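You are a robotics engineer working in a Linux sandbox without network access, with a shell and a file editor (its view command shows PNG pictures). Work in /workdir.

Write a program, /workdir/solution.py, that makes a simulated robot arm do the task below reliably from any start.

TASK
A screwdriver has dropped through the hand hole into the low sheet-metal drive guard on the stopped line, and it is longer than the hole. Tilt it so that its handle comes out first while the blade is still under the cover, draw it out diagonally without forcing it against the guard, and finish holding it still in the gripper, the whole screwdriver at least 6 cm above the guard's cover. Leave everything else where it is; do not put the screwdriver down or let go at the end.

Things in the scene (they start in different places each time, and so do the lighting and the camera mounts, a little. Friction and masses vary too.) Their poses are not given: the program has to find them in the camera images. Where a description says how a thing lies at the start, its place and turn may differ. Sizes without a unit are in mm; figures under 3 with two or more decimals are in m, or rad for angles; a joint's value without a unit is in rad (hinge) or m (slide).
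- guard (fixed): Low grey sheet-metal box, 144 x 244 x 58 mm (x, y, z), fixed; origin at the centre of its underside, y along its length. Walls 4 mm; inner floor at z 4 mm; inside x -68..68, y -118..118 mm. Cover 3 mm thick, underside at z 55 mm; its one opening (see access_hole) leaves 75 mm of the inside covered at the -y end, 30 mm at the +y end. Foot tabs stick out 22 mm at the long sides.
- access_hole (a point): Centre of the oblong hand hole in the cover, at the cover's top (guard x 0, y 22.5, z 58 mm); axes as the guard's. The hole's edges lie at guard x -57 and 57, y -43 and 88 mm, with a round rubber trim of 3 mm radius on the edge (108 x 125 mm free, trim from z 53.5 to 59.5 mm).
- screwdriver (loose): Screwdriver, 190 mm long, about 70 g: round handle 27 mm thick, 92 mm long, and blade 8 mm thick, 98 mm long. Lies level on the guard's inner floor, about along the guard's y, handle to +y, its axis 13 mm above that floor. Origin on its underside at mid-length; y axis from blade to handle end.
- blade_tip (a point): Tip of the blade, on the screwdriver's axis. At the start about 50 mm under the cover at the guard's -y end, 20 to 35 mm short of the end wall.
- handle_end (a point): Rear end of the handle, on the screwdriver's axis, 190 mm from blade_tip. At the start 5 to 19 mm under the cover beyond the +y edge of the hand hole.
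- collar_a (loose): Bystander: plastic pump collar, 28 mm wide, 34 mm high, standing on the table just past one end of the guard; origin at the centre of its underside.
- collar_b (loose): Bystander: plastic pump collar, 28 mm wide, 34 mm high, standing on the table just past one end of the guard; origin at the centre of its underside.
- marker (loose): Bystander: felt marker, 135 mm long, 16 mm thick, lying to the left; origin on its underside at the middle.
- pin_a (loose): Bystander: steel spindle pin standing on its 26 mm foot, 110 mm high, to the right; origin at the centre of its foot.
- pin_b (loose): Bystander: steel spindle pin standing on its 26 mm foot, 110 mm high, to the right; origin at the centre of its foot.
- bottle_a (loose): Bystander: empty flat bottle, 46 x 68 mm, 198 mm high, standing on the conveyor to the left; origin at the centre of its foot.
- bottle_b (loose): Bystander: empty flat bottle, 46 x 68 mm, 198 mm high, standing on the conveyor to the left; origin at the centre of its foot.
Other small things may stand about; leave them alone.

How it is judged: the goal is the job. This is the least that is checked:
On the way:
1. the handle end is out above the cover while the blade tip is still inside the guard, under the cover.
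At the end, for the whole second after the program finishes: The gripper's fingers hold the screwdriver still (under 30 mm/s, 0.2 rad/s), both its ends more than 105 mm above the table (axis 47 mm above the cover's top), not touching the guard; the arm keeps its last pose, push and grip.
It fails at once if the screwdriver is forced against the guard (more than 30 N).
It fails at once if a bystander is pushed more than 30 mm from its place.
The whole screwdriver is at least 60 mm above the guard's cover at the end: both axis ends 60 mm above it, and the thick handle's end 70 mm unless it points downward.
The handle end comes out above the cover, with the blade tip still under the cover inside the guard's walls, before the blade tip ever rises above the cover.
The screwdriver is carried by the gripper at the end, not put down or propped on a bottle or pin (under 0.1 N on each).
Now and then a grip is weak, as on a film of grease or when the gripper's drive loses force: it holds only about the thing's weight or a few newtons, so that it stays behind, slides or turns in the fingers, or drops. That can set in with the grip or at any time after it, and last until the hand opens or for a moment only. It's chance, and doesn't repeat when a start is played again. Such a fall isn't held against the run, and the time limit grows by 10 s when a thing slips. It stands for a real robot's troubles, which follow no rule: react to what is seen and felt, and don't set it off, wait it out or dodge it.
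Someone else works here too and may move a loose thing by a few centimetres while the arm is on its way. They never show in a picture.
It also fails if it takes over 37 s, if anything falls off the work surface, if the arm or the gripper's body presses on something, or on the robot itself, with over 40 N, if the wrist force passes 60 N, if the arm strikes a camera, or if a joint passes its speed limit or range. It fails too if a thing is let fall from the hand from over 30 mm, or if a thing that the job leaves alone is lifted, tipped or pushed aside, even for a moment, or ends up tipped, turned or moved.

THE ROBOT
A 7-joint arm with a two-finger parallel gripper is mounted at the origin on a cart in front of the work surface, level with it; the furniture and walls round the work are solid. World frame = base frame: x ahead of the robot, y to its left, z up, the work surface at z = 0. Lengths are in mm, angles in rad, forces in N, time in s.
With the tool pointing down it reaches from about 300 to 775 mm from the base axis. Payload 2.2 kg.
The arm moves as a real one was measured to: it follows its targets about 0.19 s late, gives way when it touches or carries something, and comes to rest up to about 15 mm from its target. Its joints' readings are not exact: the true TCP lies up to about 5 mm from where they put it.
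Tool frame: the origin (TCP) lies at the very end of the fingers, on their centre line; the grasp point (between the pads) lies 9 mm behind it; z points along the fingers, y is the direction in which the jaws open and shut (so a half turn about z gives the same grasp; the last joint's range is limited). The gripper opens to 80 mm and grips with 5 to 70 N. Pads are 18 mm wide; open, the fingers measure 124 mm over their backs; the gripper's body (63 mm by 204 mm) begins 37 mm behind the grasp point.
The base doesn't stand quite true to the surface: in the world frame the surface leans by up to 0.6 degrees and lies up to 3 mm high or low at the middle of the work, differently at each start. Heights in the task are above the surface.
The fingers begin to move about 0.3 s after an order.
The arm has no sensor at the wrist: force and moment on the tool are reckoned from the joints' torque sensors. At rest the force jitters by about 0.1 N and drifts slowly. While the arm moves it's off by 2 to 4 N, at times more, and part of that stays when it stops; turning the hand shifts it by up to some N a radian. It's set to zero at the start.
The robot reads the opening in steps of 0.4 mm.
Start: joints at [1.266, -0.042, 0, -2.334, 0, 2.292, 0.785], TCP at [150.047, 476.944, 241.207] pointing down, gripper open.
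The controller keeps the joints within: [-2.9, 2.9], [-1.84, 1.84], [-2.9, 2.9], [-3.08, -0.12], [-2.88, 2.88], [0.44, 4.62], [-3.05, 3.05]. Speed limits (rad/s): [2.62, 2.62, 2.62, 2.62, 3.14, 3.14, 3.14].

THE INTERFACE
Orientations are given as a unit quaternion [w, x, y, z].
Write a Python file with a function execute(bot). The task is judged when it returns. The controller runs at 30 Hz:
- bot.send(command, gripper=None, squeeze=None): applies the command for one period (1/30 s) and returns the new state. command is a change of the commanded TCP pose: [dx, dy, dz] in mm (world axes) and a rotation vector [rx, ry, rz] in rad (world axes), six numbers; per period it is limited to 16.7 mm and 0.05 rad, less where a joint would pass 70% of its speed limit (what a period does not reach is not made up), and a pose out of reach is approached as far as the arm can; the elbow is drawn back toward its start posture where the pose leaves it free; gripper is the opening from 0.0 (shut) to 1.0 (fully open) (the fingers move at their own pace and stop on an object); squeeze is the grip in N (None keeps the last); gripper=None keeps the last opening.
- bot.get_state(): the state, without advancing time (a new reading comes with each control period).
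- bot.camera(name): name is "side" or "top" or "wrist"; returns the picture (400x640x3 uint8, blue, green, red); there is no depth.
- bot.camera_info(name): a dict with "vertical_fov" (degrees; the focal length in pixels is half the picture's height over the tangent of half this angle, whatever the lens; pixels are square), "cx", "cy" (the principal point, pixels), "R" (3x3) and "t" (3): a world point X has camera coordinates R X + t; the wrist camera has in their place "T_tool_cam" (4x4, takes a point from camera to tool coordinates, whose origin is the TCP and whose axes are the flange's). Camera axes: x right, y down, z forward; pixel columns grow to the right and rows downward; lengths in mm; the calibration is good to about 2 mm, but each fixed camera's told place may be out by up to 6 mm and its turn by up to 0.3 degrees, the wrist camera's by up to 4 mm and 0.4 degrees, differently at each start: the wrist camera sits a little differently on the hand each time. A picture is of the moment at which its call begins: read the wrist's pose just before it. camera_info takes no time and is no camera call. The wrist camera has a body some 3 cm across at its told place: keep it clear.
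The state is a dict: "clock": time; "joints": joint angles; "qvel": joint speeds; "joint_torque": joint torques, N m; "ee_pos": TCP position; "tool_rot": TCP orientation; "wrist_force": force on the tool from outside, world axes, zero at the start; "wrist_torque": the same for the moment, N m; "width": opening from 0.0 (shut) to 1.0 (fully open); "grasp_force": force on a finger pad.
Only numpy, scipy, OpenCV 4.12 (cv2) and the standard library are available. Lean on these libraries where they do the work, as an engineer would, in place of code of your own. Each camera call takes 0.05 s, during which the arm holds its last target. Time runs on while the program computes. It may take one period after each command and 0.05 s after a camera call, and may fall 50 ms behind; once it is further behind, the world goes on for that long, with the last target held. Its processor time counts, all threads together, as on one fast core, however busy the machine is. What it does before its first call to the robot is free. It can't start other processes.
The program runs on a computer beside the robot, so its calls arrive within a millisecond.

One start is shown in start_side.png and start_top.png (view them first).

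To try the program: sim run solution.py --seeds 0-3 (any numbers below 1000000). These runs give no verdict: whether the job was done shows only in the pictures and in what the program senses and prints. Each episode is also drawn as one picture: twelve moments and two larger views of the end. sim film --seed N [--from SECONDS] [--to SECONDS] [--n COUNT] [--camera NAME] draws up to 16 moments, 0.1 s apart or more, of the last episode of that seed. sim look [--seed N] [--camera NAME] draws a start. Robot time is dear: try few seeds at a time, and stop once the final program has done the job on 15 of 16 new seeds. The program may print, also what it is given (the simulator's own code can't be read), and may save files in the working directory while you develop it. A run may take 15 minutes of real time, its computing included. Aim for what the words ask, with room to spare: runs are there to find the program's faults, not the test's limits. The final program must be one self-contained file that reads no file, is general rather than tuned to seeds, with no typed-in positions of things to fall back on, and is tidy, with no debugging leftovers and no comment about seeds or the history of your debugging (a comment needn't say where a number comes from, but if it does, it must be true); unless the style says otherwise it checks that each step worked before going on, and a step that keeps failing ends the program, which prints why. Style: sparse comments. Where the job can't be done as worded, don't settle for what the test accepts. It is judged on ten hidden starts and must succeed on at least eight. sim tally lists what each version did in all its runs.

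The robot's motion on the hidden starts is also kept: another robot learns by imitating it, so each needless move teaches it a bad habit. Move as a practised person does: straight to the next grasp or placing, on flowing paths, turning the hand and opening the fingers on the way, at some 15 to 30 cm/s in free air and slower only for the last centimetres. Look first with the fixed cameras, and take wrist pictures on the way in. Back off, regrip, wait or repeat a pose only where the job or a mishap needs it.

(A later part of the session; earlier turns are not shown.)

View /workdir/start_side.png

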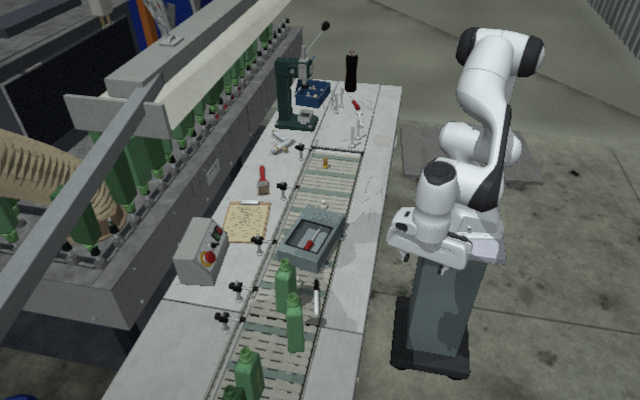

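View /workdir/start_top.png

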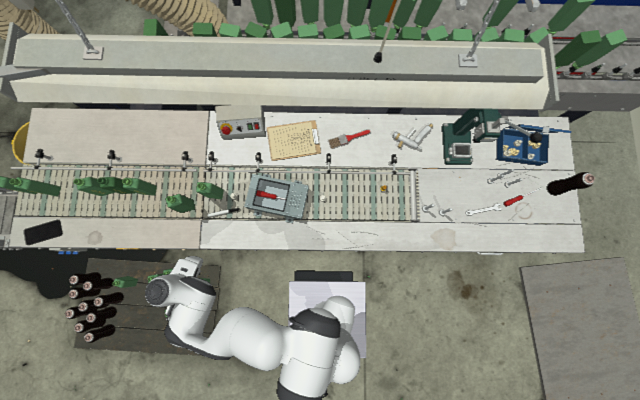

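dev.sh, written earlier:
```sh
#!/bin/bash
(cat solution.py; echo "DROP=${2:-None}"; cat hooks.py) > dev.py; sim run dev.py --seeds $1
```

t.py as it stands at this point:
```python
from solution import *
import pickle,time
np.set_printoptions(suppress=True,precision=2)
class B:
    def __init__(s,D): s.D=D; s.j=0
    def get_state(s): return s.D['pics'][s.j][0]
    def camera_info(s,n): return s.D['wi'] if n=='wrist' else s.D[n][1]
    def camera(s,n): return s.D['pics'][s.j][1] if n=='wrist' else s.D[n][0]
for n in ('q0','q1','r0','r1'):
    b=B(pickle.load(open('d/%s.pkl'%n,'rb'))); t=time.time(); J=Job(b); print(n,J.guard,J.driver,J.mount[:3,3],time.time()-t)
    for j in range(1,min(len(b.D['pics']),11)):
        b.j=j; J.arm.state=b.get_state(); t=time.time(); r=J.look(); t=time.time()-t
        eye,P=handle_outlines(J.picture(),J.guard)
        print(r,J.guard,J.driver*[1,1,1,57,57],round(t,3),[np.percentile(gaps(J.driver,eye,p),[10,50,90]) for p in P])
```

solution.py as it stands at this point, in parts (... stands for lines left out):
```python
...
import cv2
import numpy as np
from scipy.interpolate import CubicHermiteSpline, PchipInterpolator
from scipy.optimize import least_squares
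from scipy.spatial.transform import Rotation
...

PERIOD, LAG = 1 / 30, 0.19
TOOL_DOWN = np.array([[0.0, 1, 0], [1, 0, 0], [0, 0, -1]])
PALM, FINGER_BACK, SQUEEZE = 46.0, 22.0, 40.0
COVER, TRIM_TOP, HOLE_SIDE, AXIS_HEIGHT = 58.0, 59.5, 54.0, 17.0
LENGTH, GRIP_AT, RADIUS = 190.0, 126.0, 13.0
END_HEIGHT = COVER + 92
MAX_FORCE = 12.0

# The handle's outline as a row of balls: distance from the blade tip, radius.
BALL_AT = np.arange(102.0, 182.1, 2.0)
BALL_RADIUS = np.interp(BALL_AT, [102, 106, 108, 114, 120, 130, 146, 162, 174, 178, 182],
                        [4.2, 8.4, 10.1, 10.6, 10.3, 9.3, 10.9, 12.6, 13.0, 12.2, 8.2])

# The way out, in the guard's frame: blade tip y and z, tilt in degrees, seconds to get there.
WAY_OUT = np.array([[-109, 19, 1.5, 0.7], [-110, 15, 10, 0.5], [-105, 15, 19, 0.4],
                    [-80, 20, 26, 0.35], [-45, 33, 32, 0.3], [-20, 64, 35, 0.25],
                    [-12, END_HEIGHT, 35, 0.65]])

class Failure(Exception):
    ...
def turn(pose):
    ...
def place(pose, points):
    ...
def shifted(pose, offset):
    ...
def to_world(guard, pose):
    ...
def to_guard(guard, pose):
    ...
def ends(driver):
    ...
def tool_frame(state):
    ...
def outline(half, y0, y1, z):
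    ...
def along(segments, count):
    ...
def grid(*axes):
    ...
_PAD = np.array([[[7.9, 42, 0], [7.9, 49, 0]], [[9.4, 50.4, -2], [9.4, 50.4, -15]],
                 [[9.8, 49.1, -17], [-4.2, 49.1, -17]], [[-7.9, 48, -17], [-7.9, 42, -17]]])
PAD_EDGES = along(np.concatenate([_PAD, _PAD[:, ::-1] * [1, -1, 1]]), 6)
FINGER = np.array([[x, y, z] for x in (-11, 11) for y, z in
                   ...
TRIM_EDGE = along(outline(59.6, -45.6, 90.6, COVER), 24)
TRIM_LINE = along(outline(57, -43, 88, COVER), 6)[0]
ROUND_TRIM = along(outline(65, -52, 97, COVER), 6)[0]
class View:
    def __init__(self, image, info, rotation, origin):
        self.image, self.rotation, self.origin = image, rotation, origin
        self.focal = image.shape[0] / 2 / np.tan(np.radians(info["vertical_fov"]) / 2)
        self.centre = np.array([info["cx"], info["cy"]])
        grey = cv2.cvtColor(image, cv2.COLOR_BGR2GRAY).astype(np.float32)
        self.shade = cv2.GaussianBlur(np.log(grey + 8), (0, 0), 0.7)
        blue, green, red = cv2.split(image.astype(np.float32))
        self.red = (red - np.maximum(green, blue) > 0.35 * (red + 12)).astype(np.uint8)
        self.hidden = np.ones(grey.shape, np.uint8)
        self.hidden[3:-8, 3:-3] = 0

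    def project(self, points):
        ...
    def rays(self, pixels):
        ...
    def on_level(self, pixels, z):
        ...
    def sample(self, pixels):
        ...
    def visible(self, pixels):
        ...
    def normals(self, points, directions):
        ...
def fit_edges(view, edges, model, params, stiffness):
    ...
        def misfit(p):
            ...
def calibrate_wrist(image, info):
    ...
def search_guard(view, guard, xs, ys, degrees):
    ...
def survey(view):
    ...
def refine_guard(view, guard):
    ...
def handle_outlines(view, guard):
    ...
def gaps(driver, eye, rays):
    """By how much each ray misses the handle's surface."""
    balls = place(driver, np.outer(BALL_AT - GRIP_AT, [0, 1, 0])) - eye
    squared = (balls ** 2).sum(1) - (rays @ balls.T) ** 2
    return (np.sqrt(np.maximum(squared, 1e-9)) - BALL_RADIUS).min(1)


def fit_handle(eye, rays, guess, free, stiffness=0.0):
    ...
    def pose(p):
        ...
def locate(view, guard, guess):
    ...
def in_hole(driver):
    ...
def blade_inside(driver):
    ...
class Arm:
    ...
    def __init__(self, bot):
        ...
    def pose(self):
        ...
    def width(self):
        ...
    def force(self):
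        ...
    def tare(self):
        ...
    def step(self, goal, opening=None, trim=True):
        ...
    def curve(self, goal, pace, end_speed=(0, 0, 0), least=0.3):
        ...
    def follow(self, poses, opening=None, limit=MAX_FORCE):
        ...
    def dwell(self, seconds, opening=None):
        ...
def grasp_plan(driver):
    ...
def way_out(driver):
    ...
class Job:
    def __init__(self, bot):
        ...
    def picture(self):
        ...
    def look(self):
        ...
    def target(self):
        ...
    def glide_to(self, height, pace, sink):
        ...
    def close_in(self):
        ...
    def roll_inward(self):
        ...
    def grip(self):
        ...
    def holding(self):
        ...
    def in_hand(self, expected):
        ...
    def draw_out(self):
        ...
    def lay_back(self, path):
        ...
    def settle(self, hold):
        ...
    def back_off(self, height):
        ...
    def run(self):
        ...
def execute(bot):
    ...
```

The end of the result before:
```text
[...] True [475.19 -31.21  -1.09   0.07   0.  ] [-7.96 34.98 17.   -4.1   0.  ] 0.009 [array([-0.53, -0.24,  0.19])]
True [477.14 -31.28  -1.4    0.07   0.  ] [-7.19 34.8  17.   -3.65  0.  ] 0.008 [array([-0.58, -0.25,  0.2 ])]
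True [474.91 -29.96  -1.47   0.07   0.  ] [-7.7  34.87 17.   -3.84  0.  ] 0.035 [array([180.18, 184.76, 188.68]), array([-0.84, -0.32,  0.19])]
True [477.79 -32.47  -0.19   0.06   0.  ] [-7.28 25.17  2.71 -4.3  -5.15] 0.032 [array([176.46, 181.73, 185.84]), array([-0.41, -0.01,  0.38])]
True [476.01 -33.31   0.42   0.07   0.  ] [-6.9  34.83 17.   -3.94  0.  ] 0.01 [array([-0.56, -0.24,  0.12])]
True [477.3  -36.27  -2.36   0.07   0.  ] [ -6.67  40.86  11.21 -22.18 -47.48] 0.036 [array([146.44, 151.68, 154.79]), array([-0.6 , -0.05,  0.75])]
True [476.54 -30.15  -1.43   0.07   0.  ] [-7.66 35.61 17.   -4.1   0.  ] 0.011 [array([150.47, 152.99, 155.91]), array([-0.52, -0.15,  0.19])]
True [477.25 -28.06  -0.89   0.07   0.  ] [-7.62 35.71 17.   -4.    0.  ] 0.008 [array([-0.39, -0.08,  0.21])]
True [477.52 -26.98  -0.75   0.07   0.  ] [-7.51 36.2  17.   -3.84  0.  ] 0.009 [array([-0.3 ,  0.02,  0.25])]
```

```bash
cd /workdir; python3 - <<'E'
import re
s=open('solution.py').read()
s=s.replace("""        self.red = (red - np.maximum(green, blue) > 0.35 * (red + 12)).astype(np.uint8)
""","""        excess = red - np.maximum(green, blue)
        nearby = cv2.dilate(excess * (excess > 0.4 * (red + 12)), np.ones((5, 5), np.uint8))
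        self.red = ((nearby > 0) & (excess > 0.3 * nearby)).astype(np.uint8)
""")
open('solution.py','w').write(s)
E
cat > t2.py <<'E'
import solution as S
from solution import *
import pickle,time,sys
np.set_printoptions(suppress=True,precision=2,linewidth=170)
exec(open('t.py').read().split('for n in')[0].split('precision=2)')[1])
obs=[]
for n in ('q0','q1','r0','r1'):
    b=B(pickle.load(open('d/%s.pkl'%n,'rb'))); J=Job(b)
    for j in range(1,min(len(b.D['pics']),11)):
        b.j=j; J.arm.state=b.get_state(); J.look()
        eye,P=handle_outlines(J.picture(),J.guard); r=min(P,key=lambda r:np.median(gaps(J.driver,eye,r)))
        d=fit_handle(eye,r,np.r_[J.driver[:2],17,0,0],[0,1,3])[1]; obs.append((eye,r,d))
K=[102, 104,106, 108, 114, 120,125, 130, 146, 162, 174]
def setr(y): S.BALL_RADIUS=np.interp(BALL_AT,K+[178,182],np.r_[4.2,y[:10],12.2,8.2])
def res(y):
    setr(y); p=y[11:].reshape(-1,3)
    return np.concatenate([gaps(np.r_[q[:2],17,q[2],0],e,r)+y[10]*np.linalg.norm(e-d[:3])/325 for (e,r,d),q in zip(obs,p)]+[(p[:,1]-[d[1] for _,_,d in obs]).mean(keepdims=True)*20])
y=np.r_[np.interp(K[1:],BALL_AT,BALL_RADIUS),0,np.ravel([d[[0,1,3]] for _,_,d in obs])]
r=least_squares(res,y,loss='soft_l1',f_scale=.3,x_scale='jac',max_nfev=20); print(r.x[:11],np.std(r.fun)); setr(r.x)
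print(np.array([fit_handle(e,r_,d,[0,1,2,3,4],.01)[1][[2,4]]*[1,57] for e,r_,d in obs]).T)
E
python3 t2.py
```

```text
[ 6.62  9.43 10.86 11.15 10.5   9.83  9.68 11.33 12.95 13.3   0.59] 0.6807124997286832
[[  5.91   9.57  10.52  11.2    6.52  10.37  11.83  13.77   6.     3.97   5.11   2.8   -0.32   2.47   2.04   8.24  11.99  13.38  13.35  14.24  15.77  14.76   3.6
   13.43  14.03  13.62  14.62  16.43]
 [ -1.3   -0.06   0.53   1.01  -0.78  -1.02  -0.94  -1.83  -4.97  -3.54  -7.2   -1.19  -3.58  -3.52  -8.93  -5.14  -0.7    1.57  -0.3   -4.12  -1.73  -0.9   -2.45
   -0.8  -49.59  -0.91   0.38   0.95]]
```

```bash
cd /workdir; python3 - <<'E'
s=open('solution.py').read()
s=s.replace("""[102, 106, 108, 114, 120, 130, 146, 162, 174, 178, 182],
                        [4.2, 8.4, 10.1, 10.6, 10.3, 9.3, 10.9, 12.6, 13.0, 12.2, 8.2])""","""[102, 106, 108, 114, 125, 130, 146, 162, 174, 178, 182],
                        [4.2, 9.3, 10.9, 11.1, 9.8, 9.7, 11.3, 12.9, 13.3, 12.2, 8.2])""")
s=s.replace("""    squared = (balls ** 2).sum(1) - (rays @ balls.T) ** 2
    return (np.sqrt(np.maximum(squared, 1e-9)) - BALL_RADIUS).min(1)""","""    depth = rays @ balls.T
    miss = np.sqrt(np.maximum((balls ** 2).sum(1) - depth ** 2, 1e-9))
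    return (miss + HALF_PIXEL * depth - BALL_RADIUS).min(1)""")
s=s.replace("MAX_FORCE = 12.0\n","MAX_FORCE = 12.0\nHALF_PIXEL = 0.0018\n")
open('solution.py','w').write(s)
E
python3 t2.py; python3 t.py | cut -c1-90; ./dev.sh 1-2
```

```text
[-125.37    9.5    10.9    11.16   10.49    9.83    9.68   11.32   12.94   13.3     0.01] 0.632899670367459
[[ 16.5   15.85  15.39  14.16  17.43  16.98  16.54  16.59  16.26  15.22  15.18  12.55  12.32  13.17  13.03  16.61  16.55  16.68  23.64  24.56  25.97  24.02  15.
   22.77  24.35  20.63  19.12  19.  ]
 [  0.96   1.85   1.54   1.73   1.39   0.78   0.32  -0.88  -1.69  -1.31  -3.77  -0.24  -1.35  -1.48  -5.11  -3.4    0.56   3.08   1.94  -1.52   0.49   0.63  -1.
    1.84 -52.16   1.78   1.54   1.44]]
q0 [444.37  80.65   0.     0.37   0.  ] [-3.09 35.06 17.    0.    0.  ] [ 83.61  28.01 -92
True [449.99  71.92   2.75   0.36   0.  ] [-4.2  34.75 17.   -0.98  0.  ] 0.021 [array([-0
True [449.96  73.64   2.65   0.37   0.  ] [-4.02 35.16 17.   -0.87  0.  ] 0.011 [array([-0
True [450.05  74.63   2.69   0.37   0.  ] [-3.88 35.52 17.   -0.94  0.  ] 0.01 [array([-0.
True [450.16  75.64   2.94   0.37   0.  ] [-3.52 36.79 17.   -1.02  0.  ] 0.011 [array([-0
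q1 [478.    22.62   0.    -0.33   0.  ] [ 5.98 39.92 17.    0.    0.  ] [ 85.04  24.88 -93
True [474.59  21.23   1.01  -0.33   0.  ] [ 5.41 38.2  17.   -4.8   0.  ] 0.022 [array([-0
True [474.88  22.75   1.47  -0.33   0.  ] [ 5.47 38.4  17.   -4.92  0.  ] 0.011 [array([-0
True [475.02  23.56   1.6   -0.33   0.  ] [ 5.57 38.77 17.   -4.9   0.  ] 0.01 [array([-0.
True [475.16  24.49   2.01  -0.33   0.  ] [ 5.76 39.61 17.   -4.78  0.  ] 0.011 [array([-0
r0 [433.34 -73.57   0.    -0.33   0.  ] [ 5.84 33.92 17.    0.    0.  ] [ 81.7   25.2  -95
True [441.55 -76.43   5.48  -0.33   0.  ] [ 4.43 34.17 17.   -4.09  0.  ] 0.023 [array([-0
True [440.19 -76.3    6.1   -0.33   0.  ] [ 3.65 34.22 17.   -3.84  0.  ] 0.011 [array([14
True [442.17 -77.19   5.74  -0.33   0.  ] [ 4.64 34.25 17.   -3.66  0.  ] 0.011 [array([-0
True [440.6  -74.52   4.96  -0.32   0.  ] [ 4.16 34.53 17.   -3.84  0.  ] 0.011 [array([-0
True [442.6  -78.58   6.14  -0.33   0.  ] [ 4.42 33.79 17.   -3.66  0.  ] 0.011 [array([-0
True [440.44 -78.07   7.31  -0.33   0.  ] [ 4.94 34.19 17.   -3.88  0.  ] 0.012 [array([-0
True [441.7  -74.66   4.23  -0.32   0.  ] [ 3.75 34.73 17.   -4.43  0.  ] 0.013 [array([17
True [441.61 -74.83   5.17  -0.33   0.  ] [ 4.26 34.23 17.   -3.8   0.  ] 0.014 [array([-0
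True [442.45 -73.99   5.19  -0.32   0.  ] [ 4.21 34.41 17.   -4.23  0.  ] 0.012 [array([-0
True [442.71 -73.06   5.27  -0.32   0.  ] [ 4.34 35.24 17.   -4.28  0.  ] 0.011 [array([-0
r1 [474.34 -35.32   0.     0.05   0.  ] [-5.84 32.92 17.    0.    0.  ] [ 81.51  25.07 -91
True [476.51 -30.65  -1.02   0.07   0.  ] [-7.59 34.56 17.   -3.97  0.  ] 0.019 [array([17
True [475.17 -31.19  -1.     0.07   0.  ] [-7.91 34.59 17.   -4.19  0.  ] 0.009 [array([-0
True [477.14 -31.28  -1.35   0.07   0.  ] [-7.25 34.48 17.   -3.87  0.  ] 0.008 [array([-0
True [474.92 -30.    -1.47   0.07   0.  ] [-7.73 34.63 17.   -3.75  0.  ] 0.009 [array([17
True [477.76 -32.53  -0.3    0.06   0.  ] [-7.53 35.05 17.   -3.86  0.  ] 0.01 [array([161
True [475.97 -33.34   0.36   0.07   0.  ] [-7.01 34.37 17.   -3.94  0.  ] 0.011 [array([-0
False [477.32 -36.19  -2.35   0.07   0.  ] [-7.01 34.37 17.   -3.94  0.  ] 0.036 [array([1
True [476.56 -30.1   -1.4    0.07   0.  ] [-7.71 35.23 17.   -4.1   0.  ] 0.011 [array([14
True [477.25 -28.04  -0.89   0.07   0.  ] [-7.71 35.62 17.   -4.1   0.  ] 0.009 [array([-0
True [477.52 -26.98  -0.76   0.07   0.  ] [-7.67 36.53 17.   -3.69  0.  ] 0.011 [array([-0
seed 1: ran (9.4 s)
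  peaks (forces smoothed over 0.04 s; joint_speed as a share of its limit): {'wrist_N': 7.49, 'joint_speed': 0.37}
  printed:
    2.13 look True hand [-15.31  57.18 196.33  -1.     0.29] g [450.24  70.46   2.54   0.36   0.  ] d [-4.18 34.57 17.   -0.97  0.  ] cpu 0.021
    2.68 look True hand [ -7.45  37.35 119.67  -0.29  -0.01] g [449.72  73.55   2.7    0.37   0.  ] d [-4.08 35.09 17.   -0.9   0.  ] cpu 0.015
    3.20 look True hand [-4.69 32.06 63.8  -0.89 -0.24] g [449.85  75.16   2.74   0.37   0.  ] d [-3.77 35.76 17.   -0.99  0.  ] cpu 0.013
    3.95 close_in True hand [-3.12 34.74 18.1  -0.93 -0.04] w 40.9 gf 0.0 F [0.7  0.29 0.9 ]
    4.48 grip True hand [-2.45 35.41 12.39 -1.15  0.4 ] w 22.6 gf 40.2 F [-3.48 -1.35  4.71]
    5.32 in_hand  hand [ 1.66 14.52 14.82 -0.72  1.07] diff [ 1.4   2.79  0.58  0.89 -0.87] ends [5.02 2.87] cpu 0.013
    6.03 in_hand  hand [ 1.74 11.38 32.73  0.18 11.56] diff [0.99 1.77 0.23 0.16 0.17] ends [2.28 1.96] cpu 0.014
    8.05 in_hand  hand [  3.62  95.21 223.57   0.44  35.51] diff [0.99 1.55 1.16 0.12 0.91] ends [3.01 2.37] cpu 0.011
    8.05 settle True hand [  3.62  95.21 223.57   0.44  35.51] w 22.2 gf 40.0 F [ 1.36 -1.73 -3.54]
    8.05 draw_out True hand [  3.62  95.21 223.57   0.44  35.51] 
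    holding the screwdriver above the guard
    saved 0
seed 2: ran (9.77 s)
  peaks (forces smoothed over 0.04 s; joint_speed as a share of its limit): {'wrist_N': 9.39, 'joint_speed': 0.29}
  printed:
    2.50 look True hand [ -7.65  43.24 199.37   0.25  -0.15] g [474.84  19.72  -0.25  -0.33   0.  ] d [ 5.27 37.85 17.   -4.82  0.  ] cpu 0.025
    3.05 look True hand [  7.19  38.19 118.38  -3.04  -0.51] g [474.76  22.68   0.72  -0.33   0.  ] d [ 5.39 38.4  17.   -4.78  0.  ] cpu 0.021
    3.57 look True hand [ 4.5  34.72 61.6  -4.9  -0.31] g [475.08  24.32   1.35  -0.33   0.  ] d [ 5.59 38.94 17.   -4.92  0.  ] cpu 0.018
    4.32 close_in True hand [ 5.4  38.51 18.22 -4.87  0.05] w 40.9 gf 0.0 F [ 1.97  0.23 -0.61]
    4.85 grip True hand [ 5.93 39.74 13.34 -5.11  0.54] w 22.6 gf 40.2 F [-1.45  0.48  5.38]
    5.68 in_hand  hand [ 8.21 22.57 13.36 -0.84  1.51] diff [ 0.6  -0.38 -0.65  0.39 -0.91] ends [2.03 1.71] cpu 0.012
    6.40 in_hand  hand [ 0.48 14.82 36.06  0.19 12.39] diff [0.89 1.95 0.65 0.3  0.38] ends [2.64 2.22] cpu 0.009
    8.42 in_hand  hand [  2.53  96.55 226.03   0.43  35.72] diff [ 0.6   1.71  1.42 -0.16  1.29] ends [3.52 2.83] cpu 0.009
    8.42 settle True hand [  2.53  96.55 226.03   0.43  35.72] w 22.6 gf 40.0 F [ 2.39 -0.38 -3.94]
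    8.42 draw_out True hand [  2.53  96.55 226.03   0.43  35.72] 
    holding the screwdriver above the guard
    saved 1
seed 1 drawn, picture: /workdir/pics/film_7_1.png
seed 2 drawn, picture: /workdir/pics/film_7_2.png
2 run
```

View /workdir/pics/film_7_1.png

```bash
cd /workdir; cat > lg.py <<'E'
from solution import *
import pickle,sys
np.set_printoptions(suppress=True,precision=1,linewidth=170,floatmode='fixed')
D=pickle.load(open('d/e%s.pkl'%sys.argv[1],'rb')); t0,t1,k=float(sys.argv[2]),float(sys.argv[3]),int(sys.argv[4])
for st,goal,trim,g,F in D['log'][::k]:
    if t0<=st['clock']<=t1:
        p,R=tool_frame(st); x,y,z=R[:,0]; h=to_guard(g,np.r_[p,np.arctan2(-x,y),np.arcsin(z)]); u=[1,1,1,57.3,57.3]
        print('%.2f'%st['clock'],to_guard(g,goal)*u,h*u,'roll %.1f'%(57.3*R[2,1]),'trim',trim*u,'F',F,'%.1f %.1f'%(st['width']*80,st['grasp_force']),'tip',place(h,[0,-126,4]))
E
cat > ov.py <<'E'
from solution import *
import pickle,sys
L=[]
for n in sys.argv[1:]:
  D=pickle.load(open('d/e%s.pkl'%n,'rb'))
  for name,i,g,d,a,r in D['ev']:
    if name not in('look','in_hand'): continue
    _,st,im=D['pics'][i]; p,R=tool_frame(st); M=D['mount']; v=View(im,D['info'],R@M[:3,:3],p+R@M[:3,3])
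    o=(255*(im/255.)**.7).astype(np.uint8)
    for side in (-1,1):
        c=(FINGER+[0,st['width']*40,0])*[1,side,1]; cv2.polylines(o,[cv2.convexHull(v.project(p+c@R.T).astype(np.int32))],True,(255,0,0))
    for q in v.project(place(g,TRIM_EDGE[0])): cv2.circle(o,tuple(np.clip(q,-999,999).round().astype(int)),1,(0,255,255),-1)
    d=d if name=='look' else r
    if d is not None:
        w=to_world(g,d)
        for s_,rr in list(zip(BALL_AT,BALL_RADIUS))[::2]+[(s_,3) for s_ in range(0,98,8)]:
            c=place(w,[0,s_-GRIP_AT,0]); e=c-v.origin; n_=np.cross(e,turn(w)[:,1]); n_/=np.linalg.norm(n_)
            for q in v.project(np.array([c+rr*n_,c-rr*n_])): cv2.circle(o,tuple(np.clip(q,-999,999).round().astype(int)),1,(0,255,0),-1)
    cv2.putText(o,'%s %s %.2f %s'%(n,name,st['clock'],r if name=='look' or r is None else ''),(5,20),0,.6,(255,255,0),2); L.append(o)
L=L[:18]
while len(L)%3: L.append(0*L[0])
cv2.imwrite('v.png',np.vstack([np.hstack(L[i:i+3]) for i in range(0,len(L),3)]))
E
python3 lg.py 0 2.5 9 3; python3 ov.py 0 1
```

View /workdir/v.png

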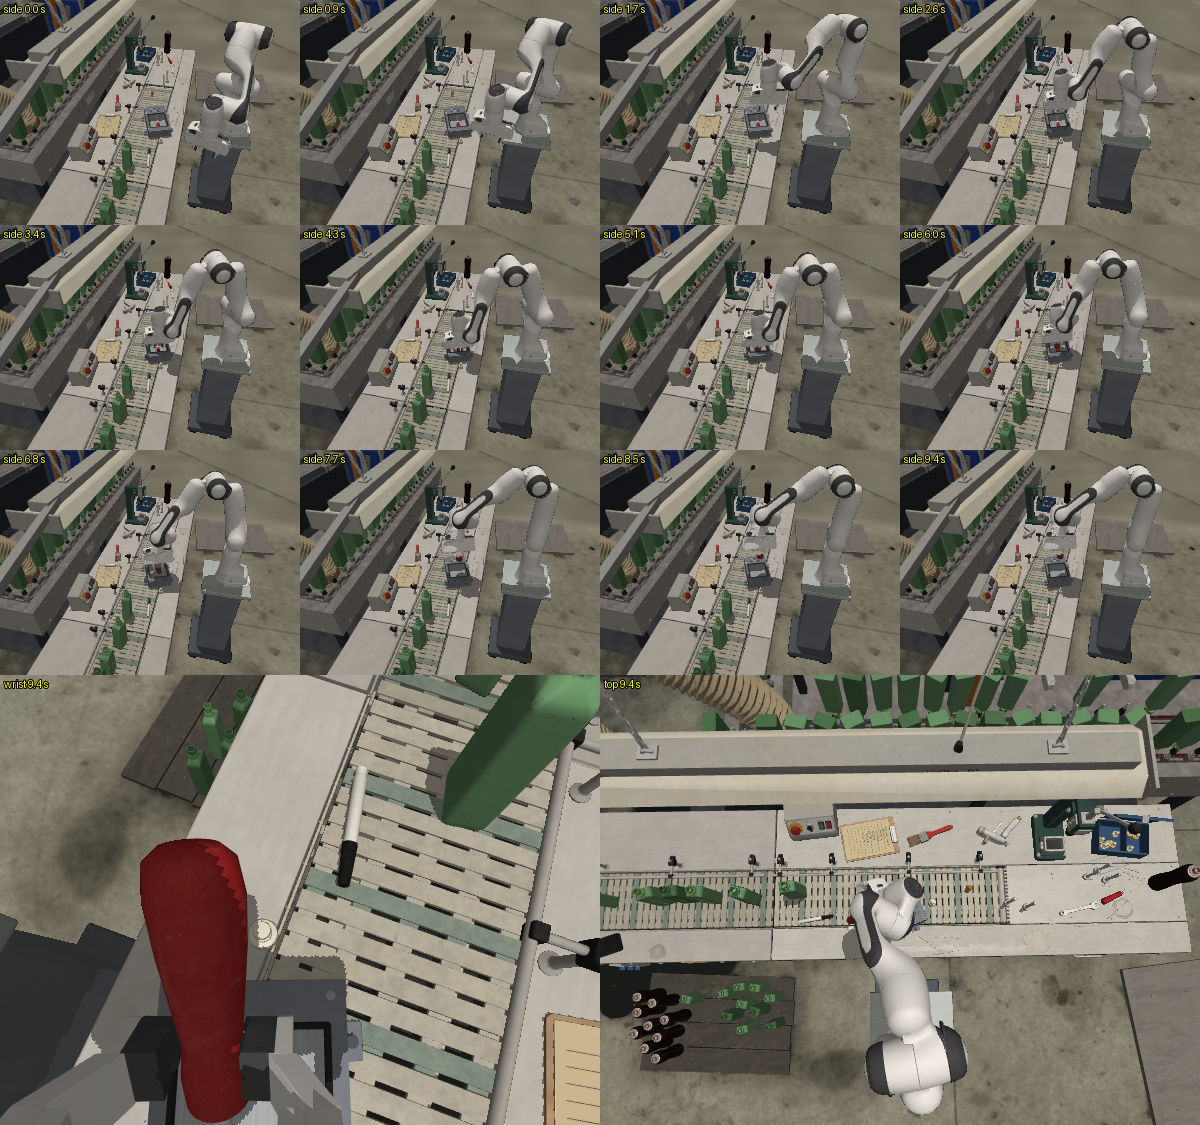

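```text
2.52 [ -3.8  37.3 110.3  -0.6  -0.0] [ -7.8  44.7 144.5   0.3   0.0] roll 0.3 trim [ 2.1  0.5 -0.6  0.7 -0.1] F [1.8 4.1 2.3] 79.0 0.0 tip [ -7.0 -81.3 148.4]
2.62 [-3.7 35.1 97.0 -0.9 -0.0] [ -7.1  42.4 129.7   0.1   0.0] roll 0.3 trim [ 2.6  0.4 -0.8  0.7 -0.1] F [2.8 4.3 0.9] 70.9 0.0 tip [ -6.8 -83.6 133.6]
2.77 [-4.2 31.4 84.6 -1.2  0.0] [ -7.3  34.8 107.9  -0.5  -0.1] roll 0.1 trim [ 3.3  0.3 -1.1  0.6 -0.1] F [0.0 0.0 0.0] 56.1 0.0 tip [ -8.4 -91.2 112.0]
2.87 [-4.1 31.9 73.5 -1.1  0.0] [-7.1 32.4 95.8 -0.7 -0.3] roll -0.2 trim [ 4.0  0.2 -1.5  0.5 -0.1] F [-0.6  1.2 -0.0] 46.2 0.0 tip [ -8.6 -93.6 100.5]
2.97 [-3.9 33.1 63.6 -1.1  0.0] [-6.1 31.6 86.0 -0.8 -0.3] roll -0.2 trim [ 4.5  0.3 -1.9  0.4 -0.1] F [-0.6  0.3  1.2] 41.6 0.0 tip [ -7.9 -94.3  90.7]
3.07 [-3.7 34.3 55.1 -1.0  0.0] [-5.0 32.1 76.4 -0.8 -0.3] roll -0.2 trim [ 4.8  0.4 -2.0  0.4  0.0] F [2.1 0.8 0.3] 40.9 0.0 tip [ -6.8 -93.8  81.0]
3.17 [-3.6 35.0 47.9 -0.9  0.0] [-4.2 33.1 66.9 -0.8 -0.2] roll -0.2 trim [ 5.0  0.4 -2.4  0.3  0.1] F [1.0 0.9 0.8] 40.9 0.0 tip [ -6.0 -92.8  71.5]
3.32 [-4.2 33.8 41.5 -1.0 -0.0] [-4.2 33.0 53.9 -0.9 -0.3] roll -0.4 trim [ 5.0  0.4 -2.8  0.3  0.1] F [0.6 0.5 0.5] 40.9 0.0 tip [ -6.1 -93.0  58.4]
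3.42 [-4.1 34.1 35.2 -1.0 -0.0] [-4.0 33.1 47.4 -0.9 -0.3] roll -0.5 trim [ 4.9  0.5 -3.3  0.2  0.2] F [-0.7 -0.1  1.2] 40.9 0.0 tip [ -5.9 -92.9  52.0]
3.52 [-3.9 34.5 29.0 -1.0 -0.0] [-3.4 33.3 41.9 -0.9 -0.2] roll -0.5 trim [ 4.8  0.6 -3.4  0.2  0.2] F [1.7 0.9 0.0] 40.9 0.0 tip [ -5.4 -92.7  46.3]
3.62 [-3.7 34.9 23.5 -1.0 -0.0] [-3.1 33.6 36.2 -0.9 -0.1] roll -0.5 trim [ 4.6  0.7 -3.6  0.2  0.3] F [ 0.7  1.5 -0.1] 40.9 0.0 tip [ -5.2 -92.4  40.5]
3.72 [-3.5 35.3 18.9 -1.0 -0.0] [-3.1 33.9 30.3 -0.9 -0.1] roll -0.5 trim [ 4.3  0.7 -3.8  0.2  0.3] F [ 0.5  1.0 -1.3] 40.9 0.0 tip [ -5.1 -92.0  34.5]
3.82 [-3.4 35.6 15.6 -1.0 -0.0] [-3.1 34.3 24.6 -0.9 -0.1] roll -0.5 trim [ 4.1  0.8 -4.1  0.2  0.3] F [ 0.2  1.3 -0.4] 40.9 0.0 tip [ -5.2 -91.7  28.8]
3.92 [-3.3 35.7 13.9 -1.0 -0.0] [-3.1 34.6 19.6 -0.9 -0.1] roll -0.6 trim [ 4.0  0.9 -4.4  0.1  0.3] F [ 0.5 -0.1  1.7] 40.9 0.0 tip [ -5.2 -91.3  23.7]
4.02 [-3.3 35.7 13.8 -1.0  0.0] [-3.1 34.9 15.6 -0.9 -0.0] roll -0.6 trim [ 3.9  1.0 -4.5  0.1  0.3] F [-0.6 -0.1  0.4] 40.9 0.0 tip [ -5.1 -91.0  19.6]
4.12 [-3.3 35.7 13.8 -1.0  0.0] [-2.9 35.1 13.2 -1.0  0.1] roll -0.6 trim [ 3.9  1.0 -4.5  0.1  0.3] F [ 0.5  2.0 -2.1] 40.9 0.0 tip [ -5.0 -90.8  17.1]
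4.22 [-3.3 35.7 13.8 -1.0  0.0] [-2.6 35.3 12.4 -1.0  0.2] roll -0.6 trim [ 3.9  1.0 -4.5  0.1  0.3] F [-1.6 -0.5  3.6] 40.9 0.0 tip [ -4.9 -90.7  16.1]
4.32 [-3.3 35.7 13.8 -1.0  0.0] [-2.6 35.3 12.4 -1.1  0.3] roll -0.6 trim [ 3.9  1.0 -4.5  0.1  0.3] F [-3.3 -0.5  5.3] 37.7 0.0 tip [ -4.9 -90.7  15.8]
4.42 [-3.3 35.7 13.8 -1.0  0.0] [-2.5 35.4 12.4 -1.1  0.3] roll -0.6 trim [ 3.9  1.0 -4.5  0.1  0.3] F [-4.1 -0.3  5.1] 28.6 0.0 tip [ -5.0 -90.6  15.6]
4.52 [-3.2 35.6 13.8 -1.0  0.0] [-2.4 35.4 12.4 -1.1  0.4] roll -0.6 trim [ 3.9  1.0 -4.5  0.1  0.3] F [-3.5 -1.4  4.7] 22.2 40.0 tip [ -5.0 -90.6  15.5]
4.62 [-3.0 34.0 14.0 -0.9  0.1] [-2.4 35.4 12.4 -1.1  0.5] roll -0.6 trim [ 3.9  1.0 -4.5  0.1  0.3] F [-3.8 -0.9  5.2] 22.2 40.0 tip [ -4.8 -90.6  15.3]
4.72 [-2.4 31.0 14.4 -0.7  0.2] [-2.4 35.4 12.4 -1.0  0.6] roll -0.5 trim [ 3.9  1.0 -4.5  0.1  0.3] F [-5.0 -0.2  5.6] 22.2 40.0 tip [ -4.6 -90.6  15.1]
4.82 [-1.8 27.2 14.9 -0.5  0.4] [-2.3 35.3 12.4 -0.9  0.7] roll -0.5 trim [ 3.9  1.0 -4.5  0.1  0.3] F [-4.4  1.5  5.5] 22.2 40.0 tip [ -4.3 -90.7  14.9]
4.92 [-1.1 23.3 15.5 -0.3  0.6] [-1.6 34.5 12.6 -0.8  0.8] roll -0.5 trim [ 3.9  0.5 -4.1  0.1  0.2] F [-2.8  1.3  5.2] 22.2 40.0 tip [ -3.4 -91.5  14.8]
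5.02 [-0.5 19.8 16.3 -0.1  0.9] [-0.5 30.3 13.2 -0.9  0.8] roll -0.3 trim [ 4.1 -0.2 -3.7  0.2  0.1] F [-1.1 -0.6 -1.0] 22.2 40.0 tip [ -2.5 -95.8  15.4]
5.12 [-0.1 17.4 17.1 -0.0  1.2] [ 0.4 23.8 13.9 -1.0  0.8] roll -0.2 trim [ 4.0 -0.8 -3.3  0.3  0.0] F [-0.7  2.2 -1.6] 22.2 40.0 tip [  -1.7 -102.3   16.2]
5.22 [ 0.0 16.6 18.0  0.0  1.7] [ 1.2 18.0 14.5 -0.9  0.9] roll -0.0 trim [ 3.7 -0.9 -2.8  0.5 -0.0] F [-0.8  1.4 -1.0] 22.2 40.0 tip [  -0.7 -108.0   16.6]
5.32 [ 0.0 16.3 19.8  0.0  2.8] [ 1.7 14.5 14.8 -0.7  1.1] roll 0.1 trim [ 3.1 -0.6 -2.4  0.7  0.0] F [ 0.0  1.4 -2.4] 22.2 40.0 tip [   0.1 -111.5   16.5]
5.47 [-0.0 15.9 22.4  0.0  4.5] [ 2.2 13.7 14.8 -0.2  1.7] roll 0.3 trim [ 2.5 -0.1 -1.7  0.8  0.1] F [-1.0 -0.1 -1.0] 22.2 40.0 tip [   1.8 -112.4   15.1]
5.57 [ 0.0 15.5 25.7  0.0  6.5] [ 2.5 14.1 14.7  0.2  2.4] roll 0.4 trim [ 1.7  0.3 -0.7  0.8  0.2] F [ 0.4  1.7 -1.4] 22.2 40.0 tip [   3.0 -111.9   13.5]
5.67 [ 0.0 14.9 29.5  0.0  8.6] [ 2.1 15.1 15.0  0.4  3.8] roll 0.2 trim [1.1 0.4 0.4 0.7 0.3] F [-1.2 -0.1 -1.3] 22.2 40.0 tip [   3.0 -110.9   10.7]
5.77 [ 0.0 14.4 33.7  0.0 10.7] [ 2.1 14.8 17.6  0.4  5.7] roll 0.1 trim [0.7 0.4 1.7 0.6 0.3] F [-0.1  1.4 -0.0] 22.2 39.9 tip [   3.0 -111.0    9.0]
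5.87 [-0.0 14.2 38.5  0.0 12.9] [ 2.2 13.4 22.5  0.4  7.8] roll 0.0 trim [0.2 0.4 2.9 0.6 0.4] F [ 0.8  1.5 -2.4] 22.2 39.9 tip [   3.0 -112.0    9.3]
5.97 [-0.0 14.4 43.5  0.0 15.2] [ 2.1 11.9 28.5  0.3 10.0] roll -0.1 trim [-0.4  0.6  3.9  0.5  0.5] F [ 0.5  0.8 -2.9] 22.2 39.9 tip [   2.6 -112.8   10.6]
6.12 [-0.0 14.8 48.5  0.0 17.5] [ 1.0 11.3 37.8  0.1 13.6] roll -0.3 trim [-0.9  0.9  4.5  0.4  0.6] F [ 1.7 -0.9 -1.8] 22.2 40.0 tip [   1.2 -112.1   12.2]
6.22 [ 0.0 15.8 53.1  0.0 19.7] [ 0.6 10.8 42.9  0.1 15.4] roll -0.3 trim [-1.3  1.5  5.1  0.4  0.7] F [ 0.4 -1.2 -4.5] 22.2 40.0 tip [   0.7 -111.7   13.4]
6.32 [ 0.0 19.9 58.2  0.0 21.7] [-0.2 12.5 47.1  0.0 17.3] roll -0.4 trim [-1.7  2.2  5.6  0.4  0.8] F [-0.6 -0.2 -5.5] 22.2 40.0 tip [  -0.2 -109.0   13.4]
6.42 [ 0.0 26.4 63.8  0.0 23.7] [-0.7 15.7 51.5 -0.0 19.4] roll -0.5 trim [-1.7  2.5  5.8  0.4  0.8] F [ 0.8 -2.3 -3.0] 22.2 40.0 tip [  -0.8 -104.5   13.3]
6.52 [ 0.0 33.8 69.9  0.0 25.7] [-0.7 20.6 56.5 -0.0 21.6] roll -0.6 trim [-1.6  2.5  6.1  0.4  0.9] F [ 3.2 -3.1 -4.9] 22.2 40.0 tip [ -0.8 -98.0  13.9]
6.62 [-0.0 42.0 76.7  0.0 27.8] [-0.3 27.3 62.1 -0.0 23.6] roll -0.6 trim [-1.5  2.5  6.3  0.4  0.9] F [ 1.0 -2.5 -3.4] 22.2 40.0 tip [ -0.4 -89.7  15.3]
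6.72 [ 0.0 52.3 85.0  0.0 29.9] [ 0.0 35.4 68.4 -0.0 25.7] roll -0.7 trim [-1.5  2.5  6.5  0.4  0.9] F [ 0.5 -2.4 -4.6] 22.2 40.0 tip [ -0.0 -79.9  17.3]
6.82 [ 0.0 62.5 94.1  0.0 31.7] [ 0.4 44.7 75.6 -0.0 27.9] roll -0.7 trim [-1.4  2.4  6.7  0.4  0.9] F [ 2.2 -1.3 -4.4] 22.2 40.0 tip [  0.3 -68.5  20.2]
6.92 [ -0.0  72.5 106.3   0.0  33.3] [ 0.8 54.7 83.7 -0.0 30.0] roll -0.8 trim [-1.4  2.3  6.8  0.4  1.0] F [ 1.7 -2.2 -5.4] 22.2 40.0 tip [  0.7 -56.5  24.2]
7.02 [ -0.0  82.1 122.5   0.0  34.7] [ 1.3 64.7 93.2 -0.0 31.9] roll -0.8 trim [-1.4  2.2  6.9  0.4  1.0] F [ 1.9 -2.7 -4.5] 22.2 40.0 tip [  1.2 -44.5  30.1]
7.12 [ -0.0  86.4 136.8   0.0  35.0] [  2.0  74.4 105.4   0.1  33.6] roll -0.8 trim [-1.6  2.1  6.9  0.4  1.0] F [ 1.0 -2.1 -6.0] 22.2 40.0 tip [  2.1 -32.7  39.0]
7.22 [  0.0  88.5 152.4   0.0  35.0] [  3.2  81.1 120.0   0.8  34.8] roll -0.4 trim [-1.9  2.0  7.0  0.4  0.9] F [ 0.3 -0.9 -6.4] 22.2 40.0 tip [  4.6 -24.5  51.3]
7.32 [ -0.0  90.3 169.8   0.0  35.0] [  4.4  84.3 135.4   1.3  35.4] roll -0.0 trim [-2.5  2.1  7.2  0.3  0.9] F [-0.2 -1.7 -5.7] 22.2 40.0 tip [  6.8 -20.8  65.8]
7.42 [  0.0  91.7 187.0   0.0  35.0] [  5.3  86.9 152.0   1.4  35.7] roll 0.2 trim [-3.2  2.2  7.2  0.1  0.9] F [ 0.4 -2.6 -6.5] 22.2 40.0 tip [  7.9 -17.8  81.9]
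7.52 [ -0.0  92.7 202.1   0.0  35.0] [  5.9  89.4 169.7   1.3  35.8] roll 0.3 trim [-4.0  2.1  7.3 -0.1  0.8] F [ 1.5 -0.0 -3.7] 22.2 40.0 tip [  8.3 -15.1  99.1]
7.62 [  0.0  93.3 213.2   0.0  35.0] [  6.0  91.6 187.4   1.1  35.9] roll 0.5 trim [-4.8  1.9  7.3 -0.3  0.6] F [ 1.9 -1.3 -6.2] 22.2 40.0 tip [  8.1 -12.8 116.7]
7.72 [ -0.0  93.6 218.2   0.0  35.0] [  6.0  93.3 203.5   0.9  35.9] roll 0.7 trim [-5.9  1.5  7.4 -0.5  0.5] F [ 1.7 -1.6 -4.2] 22.2 40.0 tip [  7.7 -11.0 132.8]
7.82 [  0.0  93.6 218.3   0.0  35.0] [  6.1  94.4 215.9   0.8  35.8] roll 1.1 trim [-6.7  1.1  7.3 -0.6  0.3] F [ 1.1 -2.3 -4.4] 22.2 40.0 tip [  7.5 -10.1 145.4]
7.92 [  0.0  93.6 218.3   0.0  35.0] [  5.6  94.8 222.4   0.6  35.6] roll 1.3 trim [-6.7  1.1  7.3 -0.6  0.3] F [ 1.9 -2.8 -4.8] 22.2 40.0 tip [  6.7 -10.0 152.3]
8.02 [  0.0  93.6 218.3   0.0  35.0] [  4.1  95.1 223.7   0.5  35.5] roll 1.3 trim [-6.7  1.1  7.3 -0.6  0.3] F [ 3.4 -2.6 -3.1] 22.2 40.0 tip [  5.0  -9.8 153.8]
```

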